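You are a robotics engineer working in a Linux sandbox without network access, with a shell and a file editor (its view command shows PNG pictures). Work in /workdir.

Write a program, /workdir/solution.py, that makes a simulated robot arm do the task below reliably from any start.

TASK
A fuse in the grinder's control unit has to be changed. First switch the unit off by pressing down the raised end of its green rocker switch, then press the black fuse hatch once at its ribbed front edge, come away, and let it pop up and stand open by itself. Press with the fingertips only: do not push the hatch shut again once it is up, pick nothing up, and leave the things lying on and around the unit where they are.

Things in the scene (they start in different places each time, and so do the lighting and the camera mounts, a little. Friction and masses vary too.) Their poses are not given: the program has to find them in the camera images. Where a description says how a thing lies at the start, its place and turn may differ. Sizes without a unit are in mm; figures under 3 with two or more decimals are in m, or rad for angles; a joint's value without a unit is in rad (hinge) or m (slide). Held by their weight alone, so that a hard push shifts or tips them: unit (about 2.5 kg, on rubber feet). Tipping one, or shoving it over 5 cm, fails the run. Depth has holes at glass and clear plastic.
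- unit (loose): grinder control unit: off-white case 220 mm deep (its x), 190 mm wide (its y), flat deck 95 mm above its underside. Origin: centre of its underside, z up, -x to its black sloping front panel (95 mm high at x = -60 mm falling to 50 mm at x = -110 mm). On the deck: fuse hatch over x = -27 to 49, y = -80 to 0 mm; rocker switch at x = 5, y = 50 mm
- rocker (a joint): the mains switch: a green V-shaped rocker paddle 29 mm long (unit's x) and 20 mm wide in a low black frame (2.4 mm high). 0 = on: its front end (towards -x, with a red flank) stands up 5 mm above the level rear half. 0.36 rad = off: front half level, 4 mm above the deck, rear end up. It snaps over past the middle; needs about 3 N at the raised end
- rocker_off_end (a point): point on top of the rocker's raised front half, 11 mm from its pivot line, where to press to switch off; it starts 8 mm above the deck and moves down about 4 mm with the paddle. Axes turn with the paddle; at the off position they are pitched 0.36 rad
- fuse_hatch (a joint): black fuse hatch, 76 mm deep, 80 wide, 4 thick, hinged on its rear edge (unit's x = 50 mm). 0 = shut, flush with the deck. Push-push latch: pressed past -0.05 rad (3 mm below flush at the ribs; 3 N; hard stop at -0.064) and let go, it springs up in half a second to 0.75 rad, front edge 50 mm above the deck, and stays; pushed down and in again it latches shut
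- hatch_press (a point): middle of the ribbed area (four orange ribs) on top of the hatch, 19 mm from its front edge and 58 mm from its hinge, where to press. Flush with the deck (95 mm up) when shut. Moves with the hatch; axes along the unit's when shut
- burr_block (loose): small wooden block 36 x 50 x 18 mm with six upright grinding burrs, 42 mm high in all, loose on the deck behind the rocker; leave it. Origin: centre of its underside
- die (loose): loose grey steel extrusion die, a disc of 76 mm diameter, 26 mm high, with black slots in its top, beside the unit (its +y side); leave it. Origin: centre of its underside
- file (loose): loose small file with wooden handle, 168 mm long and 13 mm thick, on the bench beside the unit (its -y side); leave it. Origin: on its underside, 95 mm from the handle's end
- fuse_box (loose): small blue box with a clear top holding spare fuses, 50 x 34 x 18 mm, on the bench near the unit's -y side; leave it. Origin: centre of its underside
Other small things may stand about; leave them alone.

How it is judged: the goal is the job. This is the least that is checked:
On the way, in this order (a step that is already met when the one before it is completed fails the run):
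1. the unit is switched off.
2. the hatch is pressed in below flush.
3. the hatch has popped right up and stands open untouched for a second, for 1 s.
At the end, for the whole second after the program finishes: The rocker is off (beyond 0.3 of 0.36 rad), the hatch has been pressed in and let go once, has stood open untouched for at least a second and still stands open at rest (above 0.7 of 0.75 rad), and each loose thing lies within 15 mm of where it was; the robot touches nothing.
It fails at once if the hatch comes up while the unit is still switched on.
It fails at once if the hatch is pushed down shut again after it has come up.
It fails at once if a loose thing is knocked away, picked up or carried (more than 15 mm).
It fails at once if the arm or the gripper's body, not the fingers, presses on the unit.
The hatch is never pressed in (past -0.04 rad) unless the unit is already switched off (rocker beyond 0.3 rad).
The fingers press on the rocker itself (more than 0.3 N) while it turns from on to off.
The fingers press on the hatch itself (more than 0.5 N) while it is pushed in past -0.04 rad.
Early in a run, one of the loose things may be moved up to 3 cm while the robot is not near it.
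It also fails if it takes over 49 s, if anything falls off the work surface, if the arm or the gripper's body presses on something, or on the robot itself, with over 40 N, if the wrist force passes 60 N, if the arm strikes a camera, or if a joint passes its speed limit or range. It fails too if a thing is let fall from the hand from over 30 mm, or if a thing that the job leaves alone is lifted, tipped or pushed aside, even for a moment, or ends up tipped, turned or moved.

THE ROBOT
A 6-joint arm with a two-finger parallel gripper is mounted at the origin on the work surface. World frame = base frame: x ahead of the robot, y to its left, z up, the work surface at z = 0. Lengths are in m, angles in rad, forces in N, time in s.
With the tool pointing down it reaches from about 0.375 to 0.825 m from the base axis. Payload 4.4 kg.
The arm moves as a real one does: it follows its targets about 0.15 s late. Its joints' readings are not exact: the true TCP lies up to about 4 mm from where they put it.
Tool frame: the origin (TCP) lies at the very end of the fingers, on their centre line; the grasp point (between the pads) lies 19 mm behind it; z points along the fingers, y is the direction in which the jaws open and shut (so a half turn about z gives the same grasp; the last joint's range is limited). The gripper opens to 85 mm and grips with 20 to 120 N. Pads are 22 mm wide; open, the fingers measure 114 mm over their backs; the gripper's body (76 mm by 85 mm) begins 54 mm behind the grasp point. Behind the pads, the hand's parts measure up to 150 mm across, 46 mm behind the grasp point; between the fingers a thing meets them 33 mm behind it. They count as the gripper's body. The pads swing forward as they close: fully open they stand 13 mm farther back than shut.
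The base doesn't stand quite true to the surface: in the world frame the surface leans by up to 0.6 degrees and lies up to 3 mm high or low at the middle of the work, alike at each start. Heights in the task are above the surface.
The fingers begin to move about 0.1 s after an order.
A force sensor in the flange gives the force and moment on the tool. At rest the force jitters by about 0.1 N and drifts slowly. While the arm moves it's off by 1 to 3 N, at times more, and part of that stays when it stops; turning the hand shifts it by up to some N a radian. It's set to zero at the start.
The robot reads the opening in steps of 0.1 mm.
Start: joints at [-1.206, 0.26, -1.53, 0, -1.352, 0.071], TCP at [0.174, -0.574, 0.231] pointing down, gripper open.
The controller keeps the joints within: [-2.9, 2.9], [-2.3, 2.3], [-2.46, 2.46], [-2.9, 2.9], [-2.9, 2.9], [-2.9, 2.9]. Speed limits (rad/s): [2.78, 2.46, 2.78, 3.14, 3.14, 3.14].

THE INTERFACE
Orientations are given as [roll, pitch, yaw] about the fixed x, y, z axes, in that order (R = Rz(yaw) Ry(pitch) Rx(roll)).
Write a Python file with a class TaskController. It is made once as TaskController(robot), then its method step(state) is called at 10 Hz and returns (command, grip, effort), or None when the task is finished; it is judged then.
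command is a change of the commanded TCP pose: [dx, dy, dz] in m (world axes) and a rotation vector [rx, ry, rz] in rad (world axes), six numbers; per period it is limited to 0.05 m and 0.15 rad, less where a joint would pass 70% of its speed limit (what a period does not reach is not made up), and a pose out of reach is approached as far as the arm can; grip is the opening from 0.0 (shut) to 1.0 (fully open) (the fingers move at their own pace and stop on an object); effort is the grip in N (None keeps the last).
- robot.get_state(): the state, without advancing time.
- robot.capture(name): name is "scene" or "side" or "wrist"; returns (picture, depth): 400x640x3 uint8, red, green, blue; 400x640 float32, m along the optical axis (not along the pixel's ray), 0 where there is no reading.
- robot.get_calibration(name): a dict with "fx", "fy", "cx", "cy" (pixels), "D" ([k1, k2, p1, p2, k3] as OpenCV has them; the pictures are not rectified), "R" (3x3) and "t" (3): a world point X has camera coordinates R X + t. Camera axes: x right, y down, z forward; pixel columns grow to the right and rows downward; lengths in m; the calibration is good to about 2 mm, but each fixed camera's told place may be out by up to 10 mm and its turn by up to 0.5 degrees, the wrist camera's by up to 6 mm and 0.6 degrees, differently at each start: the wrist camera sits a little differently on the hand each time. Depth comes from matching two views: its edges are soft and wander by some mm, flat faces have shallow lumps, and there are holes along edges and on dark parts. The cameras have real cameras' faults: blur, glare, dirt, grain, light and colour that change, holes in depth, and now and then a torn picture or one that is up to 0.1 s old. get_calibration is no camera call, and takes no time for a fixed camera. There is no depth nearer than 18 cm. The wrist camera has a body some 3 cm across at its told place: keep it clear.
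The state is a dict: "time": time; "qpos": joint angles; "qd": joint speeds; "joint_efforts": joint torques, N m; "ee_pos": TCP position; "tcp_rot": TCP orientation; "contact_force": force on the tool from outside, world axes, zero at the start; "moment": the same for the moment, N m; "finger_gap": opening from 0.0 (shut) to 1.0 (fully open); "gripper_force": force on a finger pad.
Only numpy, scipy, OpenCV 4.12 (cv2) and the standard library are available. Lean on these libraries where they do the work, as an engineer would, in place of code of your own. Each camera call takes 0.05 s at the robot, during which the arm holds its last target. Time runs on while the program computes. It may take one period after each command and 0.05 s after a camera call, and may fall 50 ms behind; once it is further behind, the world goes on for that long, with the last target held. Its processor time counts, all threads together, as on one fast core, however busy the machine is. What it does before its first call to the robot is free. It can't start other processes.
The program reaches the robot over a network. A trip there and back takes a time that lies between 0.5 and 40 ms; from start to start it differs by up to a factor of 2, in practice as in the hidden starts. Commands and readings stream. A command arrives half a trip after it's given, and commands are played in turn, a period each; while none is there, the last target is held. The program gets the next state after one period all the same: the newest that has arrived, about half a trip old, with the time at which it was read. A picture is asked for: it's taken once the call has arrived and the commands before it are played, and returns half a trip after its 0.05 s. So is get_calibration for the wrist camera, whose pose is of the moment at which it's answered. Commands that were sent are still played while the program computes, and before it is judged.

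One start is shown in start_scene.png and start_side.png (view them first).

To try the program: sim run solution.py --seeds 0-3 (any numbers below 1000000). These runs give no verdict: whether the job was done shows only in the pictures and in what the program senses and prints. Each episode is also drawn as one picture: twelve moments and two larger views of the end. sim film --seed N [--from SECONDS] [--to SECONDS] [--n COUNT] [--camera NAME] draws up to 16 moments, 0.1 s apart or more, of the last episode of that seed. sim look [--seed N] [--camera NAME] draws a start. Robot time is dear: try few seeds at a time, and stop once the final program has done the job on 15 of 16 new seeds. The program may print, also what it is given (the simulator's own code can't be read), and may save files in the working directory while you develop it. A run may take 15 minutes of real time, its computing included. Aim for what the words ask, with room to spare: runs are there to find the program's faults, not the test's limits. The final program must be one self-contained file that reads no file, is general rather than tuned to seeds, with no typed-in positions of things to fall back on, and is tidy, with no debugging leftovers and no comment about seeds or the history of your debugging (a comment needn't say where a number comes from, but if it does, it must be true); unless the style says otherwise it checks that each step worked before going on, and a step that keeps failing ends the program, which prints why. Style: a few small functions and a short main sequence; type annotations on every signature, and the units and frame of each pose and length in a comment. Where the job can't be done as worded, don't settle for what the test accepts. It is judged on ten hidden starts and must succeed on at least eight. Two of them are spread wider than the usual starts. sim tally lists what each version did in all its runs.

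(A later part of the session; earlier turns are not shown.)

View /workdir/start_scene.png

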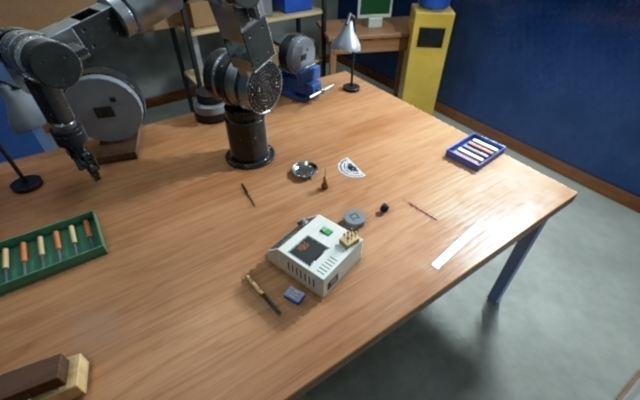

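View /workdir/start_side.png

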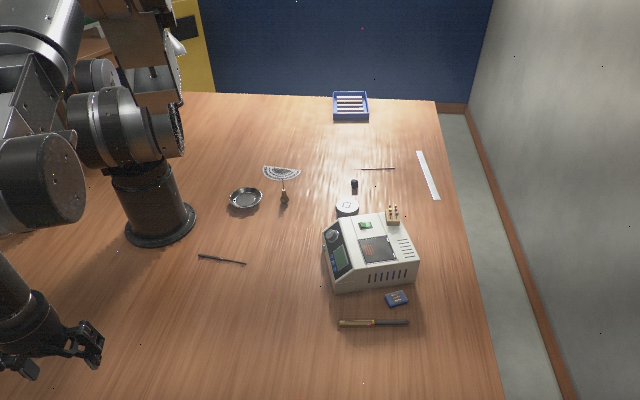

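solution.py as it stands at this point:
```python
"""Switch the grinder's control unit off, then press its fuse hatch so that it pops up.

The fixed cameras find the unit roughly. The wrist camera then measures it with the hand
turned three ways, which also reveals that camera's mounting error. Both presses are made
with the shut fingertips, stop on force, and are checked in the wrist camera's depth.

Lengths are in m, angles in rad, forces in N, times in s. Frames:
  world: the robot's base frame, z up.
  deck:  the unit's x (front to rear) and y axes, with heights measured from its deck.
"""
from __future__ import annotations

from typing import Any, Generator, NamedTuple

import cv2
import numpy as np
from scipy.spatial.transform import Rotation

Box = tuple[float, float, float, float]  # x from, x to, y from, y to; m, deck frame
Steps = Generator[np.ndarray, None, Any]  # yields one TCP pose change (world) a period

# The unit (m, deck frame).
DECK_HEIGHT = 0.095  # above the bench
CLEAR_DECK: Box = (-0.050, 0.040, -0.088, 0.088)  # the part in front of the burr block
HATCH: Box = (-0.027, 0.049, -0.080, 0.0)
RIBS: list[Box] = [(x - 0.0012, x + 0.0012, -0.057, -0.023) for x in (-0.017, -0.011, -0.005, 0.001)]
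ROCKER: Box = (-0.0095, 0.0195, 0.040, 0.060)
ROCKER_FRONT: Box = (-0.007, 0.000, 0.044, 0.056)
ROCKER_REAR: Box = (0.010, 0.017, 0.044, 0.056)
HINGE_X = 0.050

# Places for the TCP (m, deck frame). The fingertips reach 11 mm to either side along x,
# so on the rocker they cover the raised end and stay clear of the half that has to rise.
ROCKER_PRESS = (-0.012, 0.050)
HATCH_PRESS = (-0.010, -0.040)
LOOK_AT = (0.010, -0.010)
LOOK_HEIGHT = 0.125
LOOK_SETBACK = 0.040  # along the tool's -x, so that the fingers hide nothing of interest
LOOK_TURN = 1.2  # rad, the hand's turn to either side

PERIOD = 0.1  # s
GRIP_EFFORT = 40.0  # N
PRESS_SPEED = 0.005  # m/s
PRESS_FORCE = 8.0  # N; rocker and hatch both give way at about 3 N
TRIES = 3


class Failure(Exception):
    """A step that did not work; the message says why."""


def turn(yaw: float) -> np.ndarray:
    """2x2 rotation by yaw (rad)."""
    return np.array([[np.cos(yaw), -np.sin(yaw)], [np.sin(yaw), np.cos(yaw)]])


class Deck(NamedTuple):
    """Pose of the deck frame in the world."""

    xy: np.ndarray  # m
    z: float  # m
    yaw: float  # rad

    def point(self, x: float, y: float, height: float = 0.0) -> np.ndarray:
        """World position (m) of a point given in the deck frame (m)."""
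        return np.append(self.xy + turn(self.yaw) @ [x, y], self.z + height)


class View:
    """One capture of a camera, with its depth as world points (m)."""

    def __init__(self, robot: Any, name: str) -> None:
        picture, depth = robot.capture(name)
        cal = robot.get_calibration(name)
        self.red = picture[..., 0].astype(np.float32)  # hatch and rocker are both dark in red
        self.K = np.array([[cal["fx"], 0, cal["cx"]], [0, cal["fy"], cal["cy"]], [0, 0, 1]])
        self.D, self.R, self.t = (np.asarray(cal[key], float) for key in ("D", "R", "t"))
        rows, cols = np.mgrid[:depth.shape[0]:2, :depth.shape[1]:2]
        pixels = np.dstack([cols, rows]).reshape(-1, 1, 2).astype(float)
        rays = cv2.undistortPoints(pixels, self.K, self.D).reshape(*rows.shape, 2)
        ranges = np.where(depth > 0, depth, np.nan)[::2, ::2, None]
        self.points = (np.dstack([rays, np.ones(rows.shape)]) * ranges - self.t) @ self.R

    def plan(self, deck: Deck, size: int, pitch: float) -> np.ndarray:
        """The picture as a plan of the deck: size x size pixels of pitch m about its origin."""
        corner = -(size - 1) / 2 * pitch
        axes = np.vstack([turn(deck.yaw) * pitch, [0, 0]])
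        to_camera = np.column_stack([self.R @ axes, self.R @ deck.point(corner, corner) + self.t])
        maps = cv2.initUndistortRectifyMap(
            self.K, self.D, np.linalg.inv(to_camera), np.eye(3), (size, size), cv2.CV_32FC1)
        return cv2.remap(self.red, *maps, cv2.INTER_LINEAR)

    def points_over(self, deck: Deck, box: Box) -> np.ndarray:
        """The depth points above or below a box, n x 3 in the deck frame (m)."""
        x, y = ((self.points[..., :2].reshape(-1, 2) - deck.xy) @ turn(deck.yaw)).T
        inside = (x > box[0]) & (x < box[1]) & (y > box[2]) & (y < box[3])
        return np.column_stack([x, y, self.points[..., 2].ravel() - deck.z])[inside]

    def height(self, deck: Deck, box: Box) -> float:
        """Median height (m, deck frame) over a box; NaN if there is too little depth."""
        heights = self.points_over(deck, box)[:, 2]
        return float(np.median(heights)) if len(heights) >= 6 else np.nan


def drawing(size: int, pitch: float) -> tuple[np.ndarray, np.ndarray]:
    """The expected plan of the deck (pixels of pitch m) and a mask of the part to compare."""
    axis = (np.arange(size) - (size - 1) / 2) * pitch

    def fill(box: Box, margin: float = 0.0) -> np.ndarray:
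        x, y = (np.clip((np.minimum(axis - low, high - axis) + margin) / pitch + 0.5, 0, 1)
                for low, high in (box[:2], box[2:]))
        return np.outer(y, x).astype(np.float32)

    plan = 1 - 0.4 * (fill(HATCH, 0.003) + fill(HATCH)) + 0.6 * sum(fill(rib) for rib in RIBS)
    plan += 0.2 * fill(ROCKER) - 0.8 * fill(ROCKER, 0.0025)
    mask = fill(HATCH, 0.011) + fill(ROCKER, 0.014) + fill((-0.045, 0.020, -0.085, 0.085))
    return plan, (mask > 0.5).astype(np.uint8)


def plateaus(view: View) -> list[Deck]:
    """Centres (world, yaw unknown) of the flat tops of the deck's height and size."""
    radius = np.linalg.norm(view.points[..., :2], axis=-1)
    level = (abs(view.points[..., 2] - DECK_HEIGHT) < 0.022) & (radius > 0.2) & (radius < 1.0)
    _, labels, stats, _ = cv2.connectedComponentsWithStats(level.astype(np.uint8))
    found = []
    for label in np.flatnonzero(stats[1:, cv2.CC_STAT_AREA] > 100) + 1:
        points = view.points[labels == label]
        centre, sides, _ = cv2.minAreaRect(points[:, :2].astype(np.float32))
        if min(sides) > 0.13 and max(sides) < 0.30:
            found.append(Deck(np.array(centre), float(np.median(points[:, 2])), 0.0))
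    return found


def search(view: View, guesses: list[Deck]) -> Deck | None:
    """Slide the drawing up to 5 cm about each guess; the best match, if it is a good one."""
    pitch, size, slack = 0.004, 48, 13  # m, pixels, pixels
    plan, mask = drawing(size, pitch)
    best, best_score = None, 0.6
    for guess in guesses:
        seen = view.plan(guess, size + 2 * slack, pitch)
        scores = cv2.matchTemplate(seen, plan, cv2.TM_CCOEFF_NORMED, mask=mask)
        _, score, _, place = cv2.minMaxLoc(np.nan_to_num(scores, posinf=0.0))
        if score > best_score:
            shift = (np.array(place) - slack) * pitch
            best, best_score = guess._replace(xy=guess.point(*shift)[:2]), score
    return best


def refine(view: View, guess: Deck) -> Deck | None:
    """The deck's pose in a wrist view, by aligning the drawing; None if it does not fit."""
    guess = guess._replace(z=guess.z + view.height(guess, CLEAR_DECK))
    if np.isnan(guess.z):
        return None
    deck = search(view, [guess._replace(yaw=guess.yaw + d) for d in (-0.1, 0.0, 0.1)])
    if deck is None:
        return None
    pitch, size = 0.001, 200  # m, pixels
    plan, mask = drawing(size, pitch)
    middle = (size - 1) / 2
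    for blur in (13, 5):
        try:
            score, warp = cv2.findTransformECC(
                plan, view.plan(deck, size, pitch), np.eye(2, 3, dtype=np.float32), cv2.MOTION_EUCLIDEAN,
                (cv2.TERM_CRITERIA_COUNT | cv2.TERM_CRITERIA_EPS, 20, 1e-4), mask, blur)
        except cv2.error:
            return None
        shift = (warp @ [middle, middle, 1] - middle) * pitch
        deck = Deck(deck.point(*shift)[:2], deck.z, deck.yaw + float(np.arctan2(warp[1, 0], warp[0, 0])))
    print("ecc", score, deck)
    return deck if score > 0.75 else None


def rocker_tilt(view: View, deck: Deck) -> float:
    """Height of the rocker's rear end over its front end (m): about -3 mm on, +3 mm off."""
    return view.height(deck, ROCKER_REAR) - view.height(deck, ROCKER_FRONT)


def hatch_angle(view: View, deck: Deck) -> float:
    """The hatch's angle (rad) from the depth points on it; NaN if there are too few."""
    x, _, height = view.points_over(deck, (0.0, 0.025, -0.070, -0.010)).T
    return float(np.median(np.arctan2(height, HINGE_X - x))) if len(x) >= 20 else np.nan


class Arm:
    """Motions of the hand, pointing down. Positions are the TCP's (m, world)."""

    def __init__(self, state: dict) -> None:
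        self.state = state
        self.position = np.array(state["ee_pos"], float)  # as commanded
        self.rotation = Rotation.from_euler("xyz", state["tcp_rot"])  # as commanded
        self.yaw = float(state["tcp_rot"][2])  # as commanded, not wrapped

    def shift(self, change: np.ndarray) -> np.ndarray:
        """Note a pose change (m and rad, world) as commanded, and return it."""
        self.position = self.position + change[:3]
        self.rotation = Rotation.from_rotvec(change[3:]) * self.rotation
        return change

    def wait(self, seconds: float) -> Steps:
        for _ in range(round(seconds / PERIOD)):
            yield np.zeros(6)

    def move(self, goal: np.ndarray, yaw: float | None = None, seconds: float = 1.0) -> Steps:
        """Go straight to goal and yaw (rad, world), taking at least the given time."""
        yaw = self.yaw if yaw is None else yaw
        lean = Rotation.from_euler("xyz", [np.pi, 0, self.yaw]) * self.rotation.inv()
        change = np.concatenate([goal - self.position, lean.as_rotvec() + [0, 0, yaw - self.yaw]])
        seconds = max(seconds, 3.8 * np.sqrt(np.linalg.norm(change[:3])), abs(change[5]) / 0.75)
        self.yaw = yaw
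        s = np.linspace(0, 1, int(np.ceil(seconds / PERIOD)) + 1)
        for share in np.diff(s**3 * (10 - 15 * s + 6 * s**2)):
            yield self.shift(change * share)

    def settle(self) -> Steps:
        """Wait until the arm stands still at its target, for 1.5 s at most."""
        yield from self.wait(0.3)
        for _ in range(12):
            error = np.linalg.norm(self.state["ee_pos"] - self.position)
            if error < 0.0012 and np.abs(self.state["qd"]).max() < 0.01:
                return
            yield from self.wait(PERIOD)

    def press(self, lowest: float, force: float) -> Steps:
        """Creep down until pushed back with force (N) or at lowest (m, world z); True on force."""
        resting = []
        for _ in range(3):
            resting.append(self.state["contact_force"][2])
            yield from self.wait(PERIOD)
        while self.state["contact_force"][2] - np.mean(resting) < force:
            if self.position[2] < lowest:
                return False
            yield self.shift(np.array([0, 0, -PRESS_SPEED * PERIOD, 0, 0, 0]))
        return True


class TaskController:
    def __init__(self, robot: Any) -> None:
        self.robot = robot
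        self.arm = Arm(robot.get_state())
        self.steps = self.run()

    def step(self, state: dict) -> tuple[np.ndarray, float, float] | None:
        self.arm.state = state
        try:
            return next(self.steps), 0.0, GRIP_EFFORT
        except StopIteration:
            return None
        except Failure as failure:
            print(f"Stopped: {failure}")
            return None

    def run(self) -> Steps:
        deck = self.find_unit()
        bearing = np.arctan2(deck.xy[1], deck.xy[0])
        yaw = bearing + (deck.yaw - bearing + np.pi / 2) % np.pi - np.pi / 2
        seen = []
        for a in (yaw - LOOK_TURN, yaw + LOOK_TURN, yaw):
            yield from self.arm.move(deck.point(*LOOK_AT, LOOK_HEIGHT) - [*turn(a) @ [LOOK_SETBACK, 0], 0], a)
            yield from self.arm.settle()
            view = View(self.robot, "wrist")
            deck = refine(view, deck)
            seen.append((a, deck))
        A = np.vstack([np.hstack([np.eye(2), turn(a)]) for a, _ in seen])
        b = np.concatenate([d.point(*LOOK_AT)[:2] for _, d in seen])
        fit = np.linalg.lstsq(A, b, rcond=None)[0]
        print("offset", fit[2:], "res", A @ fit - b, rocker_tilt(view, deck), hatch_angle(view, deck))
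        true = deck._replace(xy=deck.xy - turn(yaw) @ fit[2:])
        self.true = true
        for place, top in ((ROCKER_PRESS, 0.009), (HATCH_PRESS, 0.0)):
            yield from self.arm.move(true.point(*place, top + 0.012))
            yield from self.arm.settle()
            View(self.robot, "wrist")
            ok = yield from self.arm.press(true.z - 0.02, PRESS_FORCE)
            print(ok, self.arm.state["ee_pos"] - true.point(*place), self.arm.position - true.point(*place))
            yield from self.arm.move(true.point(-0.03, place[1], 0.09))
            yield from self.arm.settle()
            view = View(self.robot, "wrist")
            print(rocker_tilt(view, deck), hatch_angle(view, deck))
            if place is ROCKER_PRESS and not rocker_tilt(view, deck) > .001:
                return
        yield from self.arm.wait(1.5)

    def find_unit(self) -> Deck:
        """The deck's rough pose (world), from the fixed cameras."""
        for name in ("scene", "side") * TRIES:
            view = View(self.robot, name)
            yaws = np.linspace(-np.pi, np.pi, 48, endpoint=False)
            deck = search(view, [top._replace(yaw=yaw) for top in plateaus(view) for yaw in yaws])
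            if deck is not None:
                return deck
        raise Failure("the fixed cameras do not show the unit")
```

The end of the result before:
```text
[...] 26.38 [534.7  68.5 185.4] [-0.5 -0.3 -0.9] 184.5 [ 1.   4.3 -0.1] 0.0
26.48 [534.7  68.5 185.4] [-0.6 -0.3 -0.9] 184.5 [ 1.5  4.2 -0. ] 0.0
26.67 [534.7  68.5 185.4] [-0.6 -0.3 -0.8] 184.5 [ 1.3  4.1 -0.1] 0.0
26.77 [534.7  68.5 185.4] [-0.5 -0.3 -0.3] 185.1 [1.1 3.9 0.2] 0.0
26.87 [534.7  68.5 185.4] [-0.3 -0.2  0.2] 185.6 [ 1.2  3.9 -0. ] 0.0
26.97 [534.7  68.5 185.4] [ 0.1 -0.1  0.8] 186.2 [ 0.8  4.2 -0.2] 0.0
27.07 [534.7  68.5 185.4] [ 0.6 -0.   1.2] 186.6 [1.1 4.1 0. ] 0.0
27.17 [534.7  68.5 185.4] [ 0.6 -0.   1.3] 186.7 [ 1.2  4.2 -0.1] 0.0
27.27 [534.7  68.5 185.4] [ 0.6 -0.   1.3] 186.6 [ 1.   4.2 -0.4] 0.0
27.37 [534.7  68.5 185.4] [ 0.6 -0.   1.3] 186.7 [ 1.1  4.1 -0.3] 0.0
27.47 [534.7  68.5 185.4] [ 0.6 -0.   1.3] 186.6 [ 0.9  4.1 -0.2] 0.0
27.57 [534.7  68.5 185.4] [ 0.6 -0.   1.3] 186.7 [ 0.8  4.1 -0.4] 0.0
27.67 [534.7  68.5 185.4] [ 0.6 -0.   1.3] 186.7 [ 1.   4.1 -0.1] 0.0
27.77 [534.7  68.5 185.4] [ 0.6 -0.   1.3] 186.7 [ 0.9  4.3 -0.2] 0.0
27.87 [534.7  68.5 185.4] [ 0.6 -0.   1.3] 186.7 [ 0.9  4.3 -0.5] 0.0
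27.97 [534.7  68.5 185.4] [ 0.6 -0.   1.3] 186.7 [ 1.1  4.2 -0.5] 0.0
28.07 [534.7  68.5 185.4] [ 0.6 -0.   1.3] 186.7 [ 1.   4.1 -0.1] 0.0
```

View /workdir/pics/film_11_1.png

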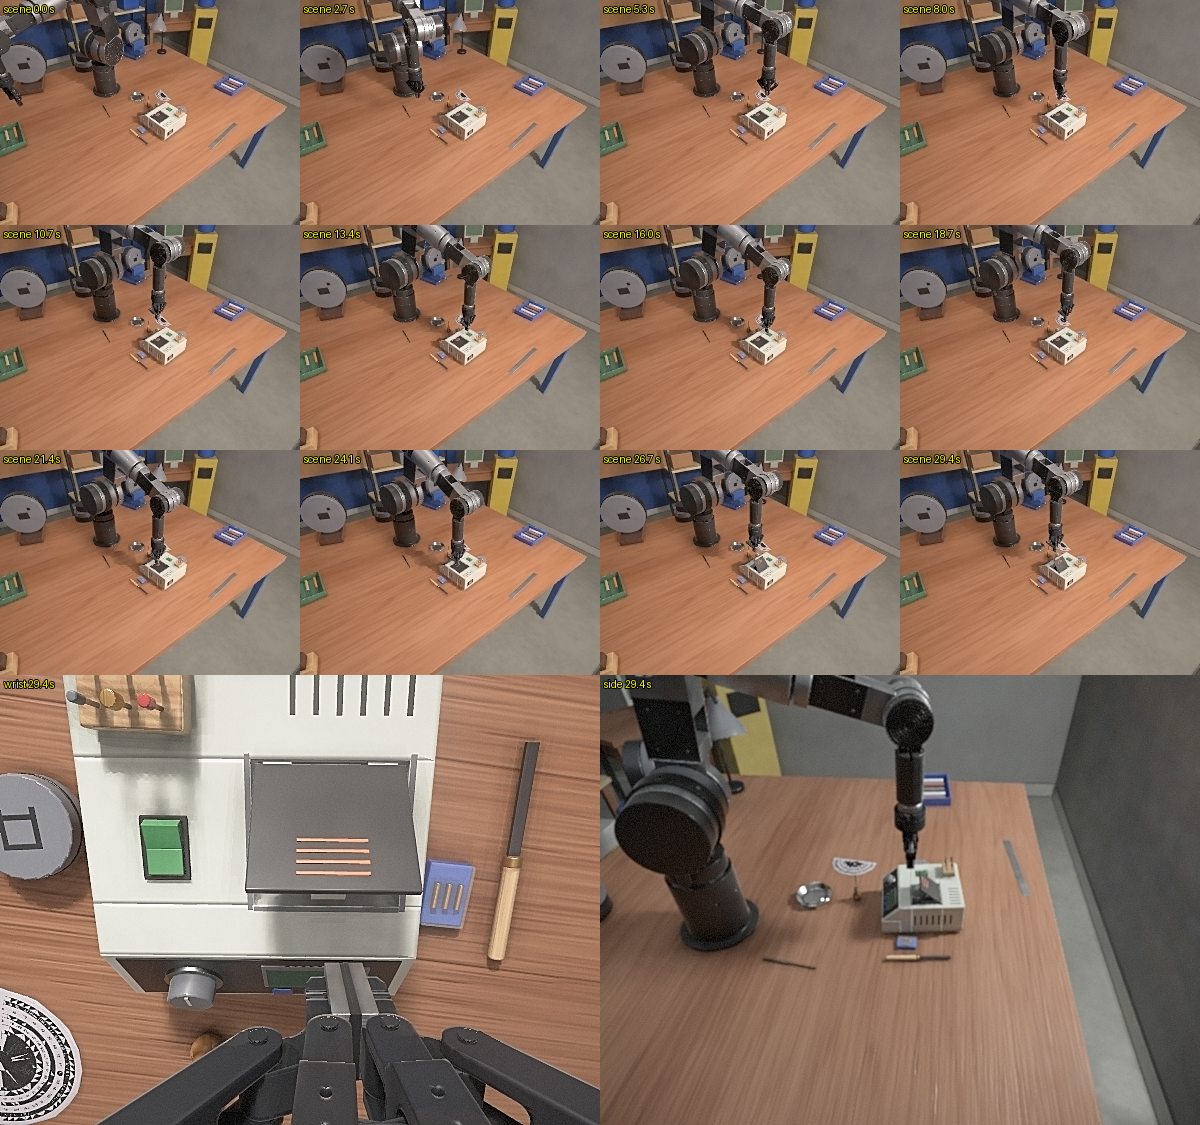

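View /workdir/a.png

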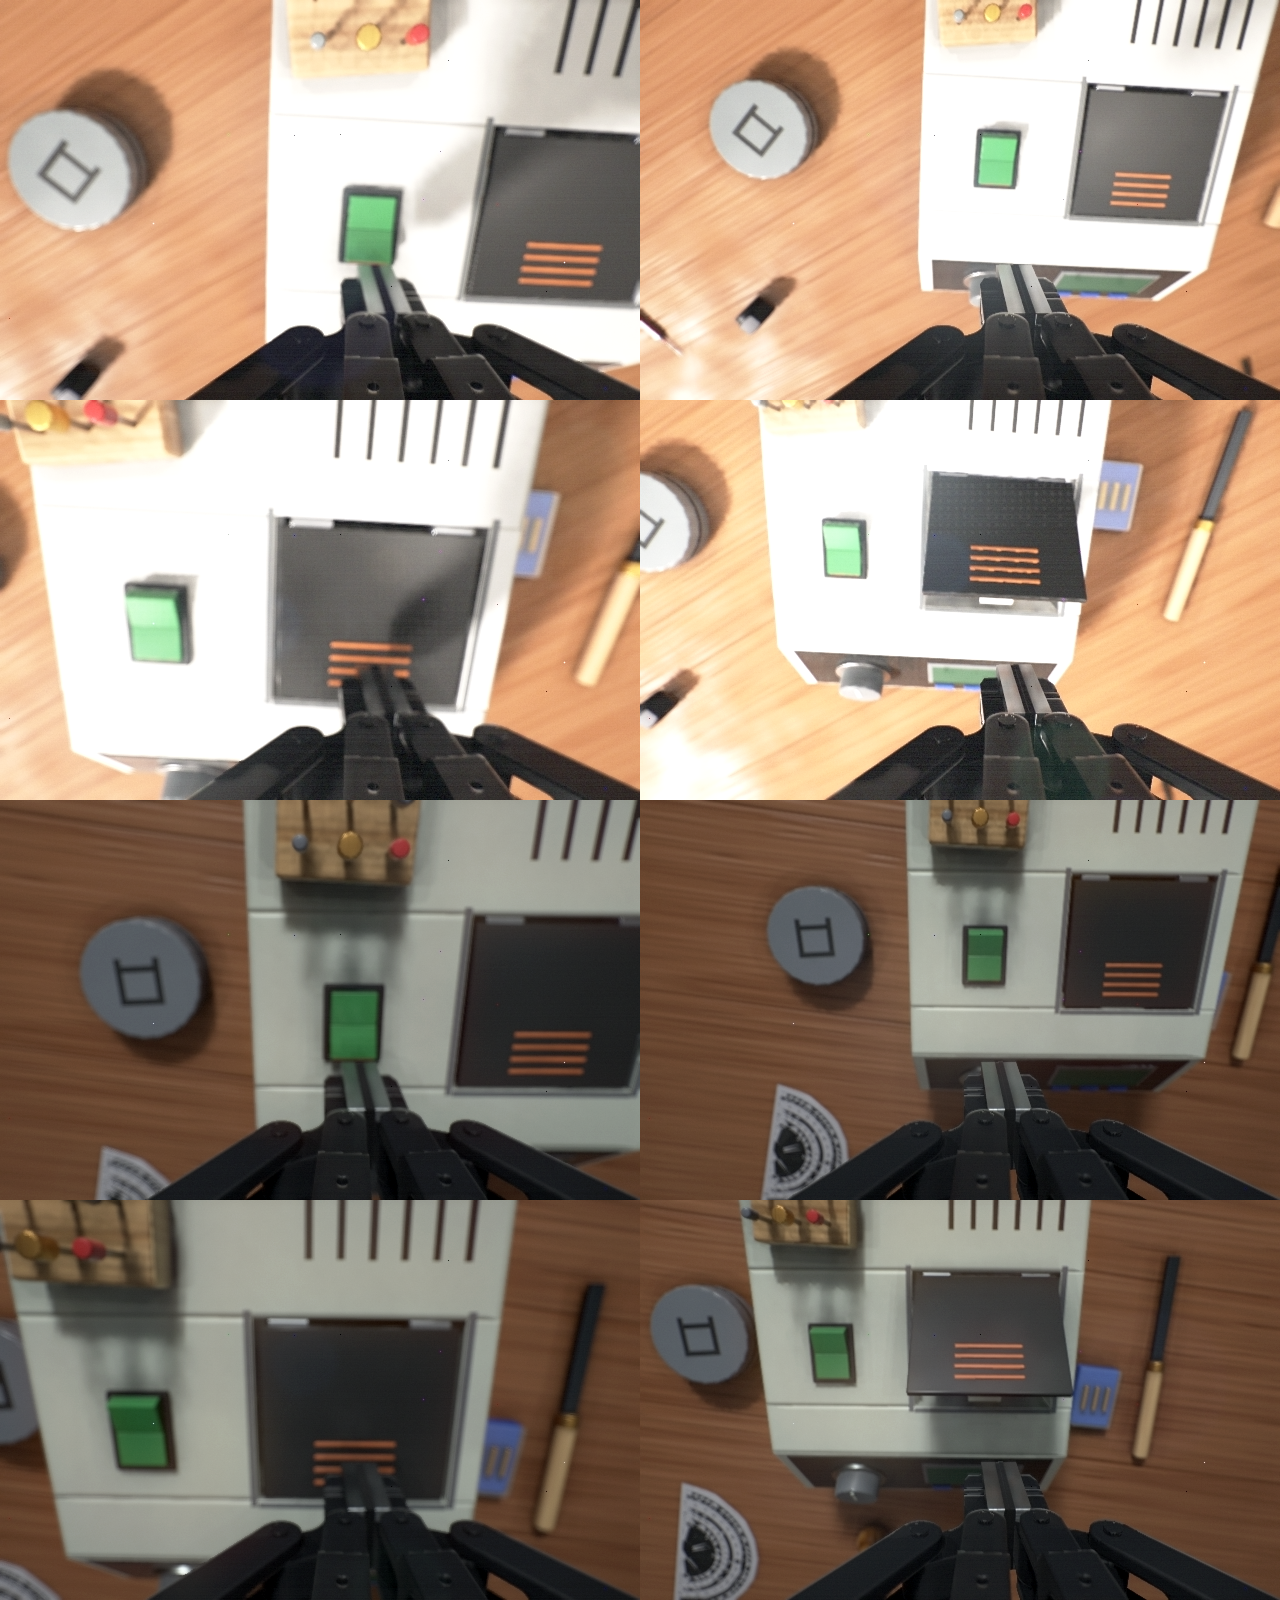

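```bash
cd /workdir; cat > solution.py <<'E'
"""Switch the grinder's control unit off, then press its fuse hatch so that it pops up.

The fixed cameras find the unit roughly. The wrist camera then measures it with the hand
turned three ways, which also reveals that camera's mounting error. Both presses are made
with the shut fingertips, stop on force, and are checked in the wrist camera's depth.

Lengths are in m, angles in rad, forces in N, times in s. Frames:
  world: the robot's base frame, z up.
  deck:  the unit's origin and x (front to rear) and y axes, with heights from its deck.
  hand:  the world frame turned about z by the tool's yaw; the wrist camera is on its +x side.
"""
from __future__ import annotations

from typing import Any, Generator, NamedTuple

import cv2
import numpy as np
from scipy.spatial.transform import Rotation

Spot = tuple[float, float]  # x, y; m, deck frame
Box = tuple[float, float, float, float]  # x from, x to, y from, y to; m, deck frame
Steps = Generator[np.ndarray, None, Any]  # yields one TCP pose change (m, rad; world) a period

# The unit (m, deck frame).
DECK_HEIGHT = 0.095  # above the bench
CLEAR_DECK: Box = (-0.045, 0.020, -0.085, 0.085)  # well in front of the burr block
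HATCH: Box = (-0.027, 0.049, -0.080, 0.0)
HATCH_MIDDLE: Box = (0.0, 0.028, -0.070, -0.010)  # covered by the hatch, shut or open
HINGE_X = 0.050
RIBS: list[Box] = [(x - 0.0012, x + 0.0012, -0.057, -0.023) for x in (-0.017, -0.011, -0.005, 0.001)]
ROCKER: Box = (-0.0095, 0.0195, 0.040, 0.060)
ROCKER_FRONT: Box = (-0.007, 0.000, 0.044, 0.056)
ROCKER_REAR: Box = (0.010, 0.017, 0.044, 0.056)
ROCKER_TOP = 0.009  # height of the raised end

# Places for the TCP (m, deck frame). The fingertips reach 11 mm to either side along x,
# so on the rocker they cover the raised end and stay clear of the half that has to rise.
ROCKER_PRESS: Spot = (-0.012, 0.050)
HATCH_PRESS: Spot = (-0.010, -0.040)
SURVEY_SPOT: Spot = (0.010, -0.012)  # middle of hatch and rocker together
SURVEY_HEIGHT = 0.165
CHECK_HEIGHT = 0.100
CLEAR_HEIGHT = 0.080  # above the open hatch and the burrs

SETBACK = 0.035  # m along the hand's -x, so that the fingers do not hide what is looked at
SURVEY_TURN = 1.1  # rad, the hand's turn to either side
PRESS_MARGIN = 0.013  # m, allowance for height error above and below a press
PRESS_SPEED = 0.004  # m/s
PRESS_FORCE = 8.0  # N; rocker and hatch both give way at about 3 N
GRIP_EFFORT = 40.0  # N
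PERIOD = 0.1  # s
TRIES = 3


class Failure(Exception):
    """A step that did not work; the message says why."""


def turn(yaw: float) -> np.ndarray:
    """2x2 rotation by yaw (rad)."""
    return np.array([[np.cos(yaw), -np.sin(yaw)], [np.sin(yaw), np.cos(yaw)]])


class Deck(NamedTuple):
    """Pose of the deck frame in the world."""

    xy: np.ndarray  # m
    z: float  # m
    yaw: float  # rad

    def point(self, x: float, y: float, height: float = 0.0) -> np.ndarray:
        """World position (m) of a point given in the deck frame (m)."""
        return np.append(self.xy + turn(self.yaw) @ [x, y], self.z + height)

    def hand_yaw(self) -> float:
        """Tool yaw (rad, world) along the unit's x, whichever way turns the last joint less."""
        bearing = np.arctan2(self.xy[1], self.xy[0])
        return float(bearing + (self.yaw - bearing + np.pi / 2) % np.pi - np.pi / 2)


class View:
    """One capture of a camera, with its depth as world points (m)."""

    def __init__(self, robot: Any, name: str, error: np.ndarray) -> None:
        """error: the camera's told place less its true place (x, y; m, world)."""
        picture, depth = robot.capture(name)
        cal = robot.get_calibration(name)
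        self.red = picture[..., 0].astype(np.float32)  # hatch and rocker are both dark in red
        self.K = np.array([[cal["fx"], 0, cal["cx"]], [0, cal["fy"], cal["cy"]], [0, 0, 1]])
        self.D, self.R = np.asarray(cal["D"], float), np.asarray(cal["R"], float)
        self.t = cal["t"] + self.R[:, :2] @ error
        rows, cols = np.mgrid[:depth.shape[0]:2, :depth.shape[1]:2]
        pixels = np.dstack([cols, rows]).reshape(-1, 1, 2).astype(float)
        rays = cv2.undistortPoints(pixels, self.K, self.D).reshape(*rows.shape, 2)
        ranges = np.where(depth > 0, depth, np.nan)[::2, ::2, None]
        self.points = (np.dstack([rays, np.ones(rows.shape)]) * ranges - self.t) @ self.R

    def plan(self, deck: Deck, size: int, pitch: float) -> np.ndarray:
        """The picture as a plan of the deck: size x size pixels of pitch m about its origin."""
        corner = -(size - 1) / 2 * pitch
        axes = np.vstack([turn(deck.yaw) * pitch, [0, 0]])
        to_camera = np.column_stack([self.R @ axes, self.R @ deck.point(corner, corner) + self.t])
        maps = cv2.initUndistortRectifyMap(
            self.K, self.D, np.linalg.inv(to_camera), np.eye(3), (size, size), cv2.CV_32FC1)
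        return cv2.remap(self.red, *maps, cv2.INTER_LINEAR, borderMode=cv2.BORDER_REPLICATE)

    def points_over(self, deck: Deck, box: Box) -> np.ndarray:
        """The depth points above or below a box, n x 3 (m, deck frame)."""
        x, y = ((self.points[..., :2].reshape(-1, 2) - deck.xy) @ turn(deck.yaw)).T
        inside = (x > box[0]) & (x < box[1]) & (y > box[2]) & (y < box[3])
        return np.column_stack([x, y, self.points[..., 2].ravel() - deck.z])[inside]

    def height(self, deck: Deck, box: Box) -> float:
        """Median height (m, deck frame) over a box; NaN if there is too little depth."""
        heights = self.points_over(deck, box)[:, 2]
        return float(np.median(heights)) if len(heights) >= 6 else np.nan


def drawing(size: int, pitch: float) -> tuple[np.ndarray, np.ndarray]:
    """The expected plan of the deck (pixels of pitch m) and a mask of the part to compare."""
    axis = (np.arange(size) - (size - 1) / 2) * pitch

    def fill(box: Box, margin: float = 0.0) -> np.ndarray:
        x, y = (np.clip((np.minimum(axis - low, high - axis) + margin) / pitch + 0.5, 0, 1)
                for low, high in (box[:2], box[2:]))
        return np.outer(y, x).astype(np.float32)

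    hatch = 0.4 * fill(HATCH, 0.003) + 0.4 * fill(HATCH) - 0.6 * sum(fill(rib) for rib in RIBS)
    rocker = 0.8 * fill(ROCKER, 0.0025) - 0.2 * fill(ROCKER)
    mask = fill(HATCH, 0.011) + fill(ROCKER, 0.011) + fill(CLEAR_DECK, -0.005)
    return 1 - hatch - rocker, (mask > 0.5).astype(np.uint8)


def plateaus(view: View) -> list[Deck]:
    """Centres (world, yaw unknown) of the flat tops of about the deck's height and size."""
    radius = np.linalg.norm(view.points[..., :2], axis=-1)  # m from the base axis
    level = (abs(view.points[..., 2] - DECK_HEIGHT) < 0.025) & (radius > 0.2) & (radius < 1.0)
    _, labels, stats, _ = cv2.connectedComponentsWithStats(level.astype(np.uint8))
    found = []
    for label in np.flatnonzero(stats[1:, cv2.CC_STAT_AREA] > 100) + 1:
        points = view.points[labels == label]
        centre, sides, _ = cv2.minAreaRect(points[:, :2].astype(np.float32))
        if min(sides) > 0.13 and max(sides) < 0.30:
            found.append(Deck(np.array(centre), float(np.median(points[:, 2])), 0.0))
    return found


def search(view: View, guesses: list[Deck]) -> Deck | None:
    """Slide the drawing up to 56 mm about each guess; the best match, if it is a good one."""
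    pitch, size, slack = 0.004, 48, 14  # m, pixels, pixels
    plan, mask = drawing(size, pitch)
    best, best_score = None, 0.6
    for guess in guesses:
        seen = view.plan(guess, size + 2 * slack, pitch)
        scores = cv2.matchTemplate(seen, plan, cv2.TM_CCOEFF_NORMED, mask=mask)
        _, score, _, place = cv2.minMaxLoc(np.where(abs(scores) <= 1, scores, 0))
        if score > best_score:
            shift = (np.array(place) - slack) * pitch  # m, deck frame
            best, best_score = guess._replace(xy=guess.point(*shift)[:2]), score
    return best


def align(view: View, deck: Deck) -> Deck | None:
    """Fit the drawing finely, from a pose that is right to some mm; None if it does not fit."""
    pitch, size = 0.001, 200  # m, pixels
    plan, mask = drawing(size, pitch)
    middle = (size - 1) / 2
    stop = (cv2.TERM_CRITERIA_COUNT | cv2.TERM_CRITERIA_EPS, 20, 1e-4)
    for blur in (13, 5):
        try:
            score, warp = cv2.findTransformECC(
                plan, view.plan(deck, size, pitch), np.eye(2, 3, dtype=np.float32),
                cv2.MOTION_EUCLIDEAN, stop, mask, blur)
        except cv2.error:
            return None
        shift = (warp @ [middle, middle, 1] - middle) * pitch  # m, deck frame
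        deck = Deck(deck.point(*shift)[:2], deck.z, deck.yaw + float(np.arctan2(warp[1, 0], warp[0, 0])))
    return deck if score > 0.7 else None


def measure(view: View, guess: Deck) -> Deck | None:
    """The deck's pose (world) in a wrist view, near the guess; None if it is not seen there."""
    z = guess.z + view.height(guess, CLEAR_DECK)
    if np.isnan(z):
        return None
    rough = search(view, [Deck(guess.xy, z, guess.yaw + yaw) for yaw in np.linspace(-0.3, 0.3, 7)])
    return None if rough is None else align(view, rough)


def camera_error(sightings: list[tuple[float, Deck]]) -> np.ndarray | None:
    """The wrist camera's error of place (x, y; m, hand frame) from (tool yaw, deck) pairs.

    The error turns with the hand and the unit does not. None if the sightings disagree.
    """
    model = np.vstack([np.hstack([np.eye(2), turn(yaw)]) for yaw, _ in sightings])
    seen = np.concatenate([deck.point(*SURVEY_SPOT)[:2] for _, deck in sightings])
    fit = np.linalg.lstsq(model, seen, rcond=None)[0]
    return fit[2:] if np.linalg.norm(model @ fit - seen) < 0.0015 else None


def rocker_tilt(view: View, deck: Deck) -> float:
    """Height of the rocker's rear end over its front end (m): about -3 mm on, +3 mm off."""
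    return view.height(deck, ROCKER_REAR) - view.height(deck, ROCKER_FRONT)


def hatch_angle(view: View, deck: Deck) -> float:
    """The hatch's angle (rad) from the depth points on it; NaN if there are too few."""
    x, _, height = view.points_over(deck, HATCH_MIDDLE).T
    return float(np.median(np.arctan2(height, HINGE_X - x))) if len(x) >= 20 else np.nan


class Arm:
    """Motions of the hand, pointing down. Positions are the TCP's (m, world)."""

    def __init__(self, state: dict) -> None:
        self.state = state
        self.position = np.array(state["ee_pos"], float)  # as commanded
        self.yaw = float(state["tcp_rot"][2])  # as commanded; rad, world

    def command(self, position: np.ndarray, yaw: float) -> np.ndarray:
        """The pose change that takes the commanded pose to position and yaw (rad, world)."""
        change = np.append(position - self.position, [0, 0, yaw - self.yaw])
        self.position, self.yaw = position, yaw
        return change

    def wait(self, seconds: float) -> Steps:
        """Hold the commanded pose."""
        for _ in range(round(seconds / PERIOD)):
            yield np.zeros(6)

    def move(self, goal: np.ndarray, yaw: float) -> Steps:
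        """Go to goal and yaw (rad, world) on a minimum-jerk arc about the base."""
        start, end = (np.array([np.hypot(p[0], p[1]), np.arctan2(p[1], p[0]), p[2], a])
                      for p, a in ((self.position, self.yaw), (goal, yaw)))
        length = np.linalg.norm((end - start)[:3] * [1, max(start[0], end[0]), 1])
        seconds = max(0.5, 3.8 * np.sqrt(length), length / 0.25, abs(yaw - self.yaw) / 0.75)
        for s in np.linspace(0, 1, int(np.ceil(seconds / PERIOD)) + 1)[1:]:
            radius, bearing, z, angle = start + (end - start) * s**3 * (10 - 15 * s + 6 * s**2)
            yield self.command(np.append(turn(bearing) @ [radius, 0], z), angle)

    def settle(self) -> Steps:
        """Wait up to 1.5 s for the arm to rest at its target; returns the distance left (m)."""
        yield from self.wait(0.2)
        for _ in range(13):
            yield from self.wait(PERIOD)
            miss = np.linalg.norm(self.state["ee_pos"] - self.position)
            if miss < 0.0015 and np.abs(self.state["qd"]).max() < 0.01:
                break
        return miss

    def go(self, goal: np.ndarray, yaw: float) -> Steps:
        """Move to goal and yaw (rad, world) and come to rest there."""
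        for _ in range(TRIES):
            yield from self.move(goal, yaw)
            if (yield from self.settle()) < 0.004:
                return
            self.position = np.array(self.state["ee_pos"], float)
        raise Failure(f"the arm does not reach {np.round(goal, 3)} m")

    def push_down(self, lowest: float) -> Steps:
        """Creep down until pushed back with PRESS_FORCE, or as far as lowest (m, world z)."""
        resting = []
        for _ in range(3):
            resting.append(self.state["contact_force"][2])
            yield from self.wait(PERIOD)
        while self.state["contact_force"][2] - np.mean(resting) < PRESS_FORCE and self.position[2] > lowest:
            yield self.command(self.position - [0, 0, PRESS_SPEED * PERIOD], self.yaw)


class TaskController:
    """Plays the job one period at a time, with the fingers shut throughout."""

    def __init__(self, robot: Any) -> None:
        self.robot = robot
        self.arm = Arm(robot.get_state())
        self.wrist_error = np.zeros(2)  # told less true place of the wrist camera; m, hand frame
        self.steps = self.job()

    def step(self, state: dict) -> tuple[np.ndarray, float, float] | None:
        """The next command, grip and effort; None when the job is done or given up."""
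        self.arm.state = state
        try:
            return next(self.steps), 0.0, GRIP_EFFORT
        except StopIteration:
            print("Done: the unit is off and the hatch stands open.")
        except Failure as failure:
            print(f"Stopped: {failure}.")
        return None

    def job(self) -> Steps:
        """The main sequence."""
        deck = self.find_unit()
        deck = yield from self.survey(deck)
        deck = yield from self.switch_off(deck)
        yield from self.open_hatch(deck)

    def find_unit(self) -> Deck:
        """The deck's rough pose (world), from the fixed cameras."""
        yaws = np.linspace(-np.pi, np.pi, 48, endpoint=False)
        for name in ("scene", "side") * TRIES:
            view = View(self.robot, name, np.zeros(2))
            deck = search(view, [top._replace(yaw=yaw) for top in plateaus(view) for yaw in yaws])
            if deck is not None:
                return deck
        raise Failure("the fixed cameras do not show the unit")

    def survey(self, deck: Deck) -> Steps:
        """Measure the unit at three turns of the hand until they agree; returns the deck's pose."""
        middle = deck.hand_yaw()
        sightings = []
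        for yaw in (middle - SURVEY_TURN, middle + SURVEY_TURN, middle) * TRIES:
            deck = yield from self.locate(deck, yaw)
            sightings.append((yaw, deck))
            error = camera_error(sightings[-3:]) if len(sightings) >= 3 else None
            if error is not None:
                self.wrist_error = error
                return deck._replace(xy=deck.xy - turn(yaw) @ error)
        raise Failure("the wrist camera's views of the unit disagree")

    def switch_off(self, deck: Deck) -> Steps:
        """Press the rocker until it is seen to be off; returns the deck's latest pose."""
        for _ in range(TRIES):
            yield from self.press(deck, ROCKER_PRESS, ROCKER_TOP)
            yield from self.aim(deck.point(*ROCKER_PRESS, CHECK_HEIGHT), self.arm.yaw)
            if self.read(rocker_tilt, deck) > 0.002:
                return deck
            deck = yield from self.locate(deck, self.arm.yaw)
        raise Failure("the rocker is not seen to be off, so the hatch was left shut")

    def open_hatch(self, deck: Deck) -> Steps:
        """Press the hatch and see it stand open; press again only if it is seen to be shut."""
        for _ in range(TRIES):
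            yield from self.press(deck, HATCH_PRESS, 0.0)
            yield from self.aim(deck.point(*HATCH_PRESS, CHECK_HEIGHT), self.arm.yaw)
            yield from self.arm.wait(1.0)
            angle = self.read(hatch_angle, deck)
            if angle > 0.7:
                return
            if not abs(angle) < 0.1:
                raise Failure(f"the hatch is seen neither open nor shut ({angle:.2f} rad)")
            deck = yield from self.locate(deck, self.arm.yaw)
        raise Failure("the hatch stays shut")

    def press(self, deck: Deck, spot: Spot, top: float) -> Steps:
        """Press once on a spot whose top is at that height (m, deck frame), then rise clear."""
        yaw = deck.hand_yaw()
        yield from self.arm.go(deck.point(*spot, top + PRESS_MARGIN), yaw)
        yield from self.arm.push_down(deck.z + top - 2 * PRESS_MARGIN)
        yield from self.arm.move(deck.point(*spot, CLEAR_HEIGHT), yaw)

    def locate(self, deck: Deck, yaw: float) -> Steps:
        """Measure the deck's pose (world) from above, with the hand at yaw (rad, world)."""
        for _ in range(TRIES):
            yield from self.aim(deck.point(*SURVEY_SPOT, SURVEY_HEIGHT), yaw)
            seen = measure(self.look(), deck)
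            if seen is not None:
                well_aimed = np.linalg.norm(seen.xy - deck.xy) < 0.025
                deck = seen
                if well_aimed:
                    return deck
        raise Failure("the wrist camera does not show the hatch and the rocker")

    def aim(self, over: np.ndarray, yaw: float) -> Steps:
        """Give the wrist camera a free view of what lies below a point (m, world)."""
        yield from self.arm.go(over - np.append(turn(yaw) @ [SETBACK, 0], 0), yaw)

    def look(self) -> View:
        """A wrist view, corrected for the camera's error as far as it is known."""
        return View(self.robot, "wrist", turn(self.arm.yaw) @ self.wrist_error)

    def read(self, gauge: Callable[[View, Deck], float], deck: Deck) -> float:
        """The median of a gauge over three wrist views; NaN if none gives a reading."""
        readings = [gauge(self.look(), deck) for _ in range(3)]
        return np.nan if np.isnan(readings).all() else float(np.nanmedian(readings))
E
sed -i 's/^from typing import Any, Generator/from typing import Any, Callable, Generator/; /^from scipy/d' solution.py
cat > mkdev.sh <<'E'
cat solution.py - > dev.py <<'F'

import pickle,time
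np.set_printoptions(suppress=True,precision=4)
class Rec:
    def __init__(s,r): s.r=r; s.v=[]; s.t=0
    def get_state(s): return s.r.get_state()
    def capture(s,n): s.c=s.r.capture(n); return s.c
    def get_calibration(s,n):
        c=s.r.get_calibration(n); s.v.append((n,(*s.c,c),s.t)); return c
_e=cv2.findTransformECC; SC=[]
def ecc(*a):
    r=_e(*a); SC.append(round(r[0],2)); return r
cv2.findTransformECC=ecc
_c=camera_error
def camera_error(s):
    m=np.vstack([np.hstack([np.eye(2), turn(y)]) for y,_ in s]); b=np.concatenate([d.point(*SURVEY_SPOT)[:2] for _,d in s])
    f=np.linalg.lstsq(m,b,rcond=None)[0]
    print('ecc',SC[1::2],'err',(f[2:]*1e3).round(1),'res',round(np.linalg.norm(m@f-b)*1e3,2),'yaws',np.degrees([d.yaw for _,d in s]).round(1),s[-1][1].xy); return _c(s)
Base=TaskController
class TaskController(Base):
    def __init__(s,r): s.rec=Rec(r); s.log=[]; super().__init__(s.rec)
    def find_unit(s):
        d=super().find_unit(); print('rough',d.xy,round(np.degrees(d.yaw)),len(s.rec.v)); return d
    def read(s,g,d):
        r=super().read(g,d); print(g.__name__,round(r,4)); return r
    def press(s,d,spot,top):
        n=len(s.log); yield from super().press(d,spot,top)
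        L=[l[0] for l in s.log[n:]]; i=int(np.argmax([l['contact_force'][2] for l in L]))
        print('press at',((L[i]['ee_pos']-d.point(*spot))*1e3).round(1),'F',L[i]['contact_force'][2].round(1),'t',round(L[i]['time'],1))
    def step(s,st):
        s.rec.t=st['time']; c=super().step(st); s.log.append((st,s.arm.position.copy()))
        if c is None:
            f=f'/workdir/data/d_{time.time():.3f}.pkl'; print(f); pickle.dump((s.rec.v,s.log),open(f,'wb'))
        return c
F
E
sh mkdev.sh; sim run dev.py --seeds 2-7
```

```text
seed 2: ran (30.92 s, 0.79 s of it while the program computed)
  peaks (forces smoothed over 0.04 s; joint_speed as a share of its limit): {'wrist_N': 12.92, 'joint_speed': 0.45}
  printed:
    rough [ 0.5868 -0.1016] -8 1
    ecc [0.94, 0.96, 0.94] err [-6.2 -1.5] res 0.26 yaws [-10.9 -11.1 -11. ] [ 0.5842 -0.1083]
    press at [-0.3 -0.6  4.6] F 11.8 t 16.9
    rocker_tilt 0.0033
    press at [ 0.1 -0.8 -2.9] F 12.7 t 26.0
    hatch_angle 0.7814
    Done: the unit is off and the hatch stands open.
    /workdir/data/d_1799216980.774.pkl
seed 3: ran (32.79 s, 0.83 s of it while the program computed)
  peaks (forces smoothed over 0.04 s; joint_speed as a share of its limit): {'wrist_N': 19.98, 'joint_speed': 0.46}
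  printed:
    rough [ 0.4495 -0.0012] 22 1
    ecc [0.94, 0.95, 0.94] err [-1.9  1. ] res 0.27 yaws [19.4 19.3 19.4] [0.4499 0.0019]
    press at [-0.1 -0.6  0.8] F 19.2 t 18.2
    rocker_tilt 0.003
    press at [ 0.2 -0.8 -6.2] F 11.8 t 28.0
    hatch_angle 0.7696
    Done: the unit is off and the hatch stands open.
    /workdir/data/d_1799216983.362.pkl
seed 4: ran (29.43 s, 0.98 s of it while the program computed)
  peaks (forces smoothed over 0.04 s; joint_speed as a share of its limit): {'wrist_N': 13.86, 'joint_speed': 0.45}
  printed:
    rough [0.5068 0.0032] -22 1
    ecc [0.96, 0.96, 0.95] err [-1.2  0.8] res 0.13 yaws [-27.1 -27.3 -27.1] [0.5113 0.0075]
    press at [ 0.2 -0.5  8.1] F 13.7 t 16.9
    rocker_tilt 0.0032
    press at [ 0.4 -0.5  2.9] F 13.0 t 24.4
    hatch_angle 0.7757
    Done: the unit is off and the hatch stands open.
    /workdir/data/d_1799216978.981.pkl
seed 5: ran (31.3 s, 0.82 s of it while the program computed)
  peaks (forces smoothed over 0.04 s; joint_speed as a share of its limit): {'wrist_N': 14.04, 'joint_speed': 0.45}
  printed:
    rough [0.498  0.1564] 15 1
    ecc [0.95, 0.96, 0.95] err [ 2.4 -1.4] res 0.23 yaws [10.9 10.8 10.8] [0.5014 0.1612]
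    press at [-0.1 -0.7  5. ] F 13.7 t 17.4
    rocker_tilt 0.0034
    press at [ 0.4 -0.6 -2.4] F 14.4 t 26.2
    hatch_angle 0.768
    Done: the unit is off and the hatch stands open.
    /workdir/data/d_1799216980.525.pkl
seed 6: ran (33.44 s, 0.86 s of it while the program computed)
  peaks (forces smoothed over 0.04 s; joint_speed as a share of its limit): {'wrist_N': 15.58, 'joint_speed': 0.45}
  printed:
    rough [0.5571 0.0083] 0 1
    ecc [0.94, 0.94, 0.94] err [-2.6 -1. ] res 0.19 yaws [-0.4 -0.4 -0.5] [0.5512 0.0102]
    press at [ 0.6 -0.5  0.2] F 15.0 t 18.6
    rocker_tilt 0.0037
    press at [ 0.2 -0.6 -7.1] F 10.9 t 28.6
    hatch_angle 0.7851
    Done: the unit is off and the hatch stands open.
    /workdir/data/d_1799217031.039.pkl
seed 7: ran (33.21 s, 0.71 s of it while the program computed)
  peaks (forces smoothed over 0.04 s; joint_speed as a share of its limit): {'wrist_N': 20.02, 'joint_speed': 0.46}
  printed:
    rough [0.4506 0.0365] -22 1
    ecc [0.95, 0.96, 0.96] err [-2.8  2. ] res 0.25 yaws [-27.3 -27.4 -27.3] [0.4487 0.035 ]
    press at [ 0.2 -0.5  0.8] F 13.4 t 18.1
    rocker_tilt 0.0026
    press at [ 0.4 -0.7 -7.3] F 20.2 t 28.2
    hatch_angle 0.7712
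    Done: the unit is off and the hatch stands open.
    /workdir/data/d_1799217032.117.pkl
seed 2 drawn, picture: /workdir/pics/film_17_2.png
seed 3 drawn, picture: /workdir/pics/film_17_3.png
seed 4 drawn, picture: /workdir/pics/film_17_4.png
seed 5 drawn, picture: /workdir/pics/film_17_5.png
seed 6 drawn, picture: /workdir/pics/film_17_6.png
seed 7 drawn, picture: /workdir/pics/film_17_7.png
6 run
```

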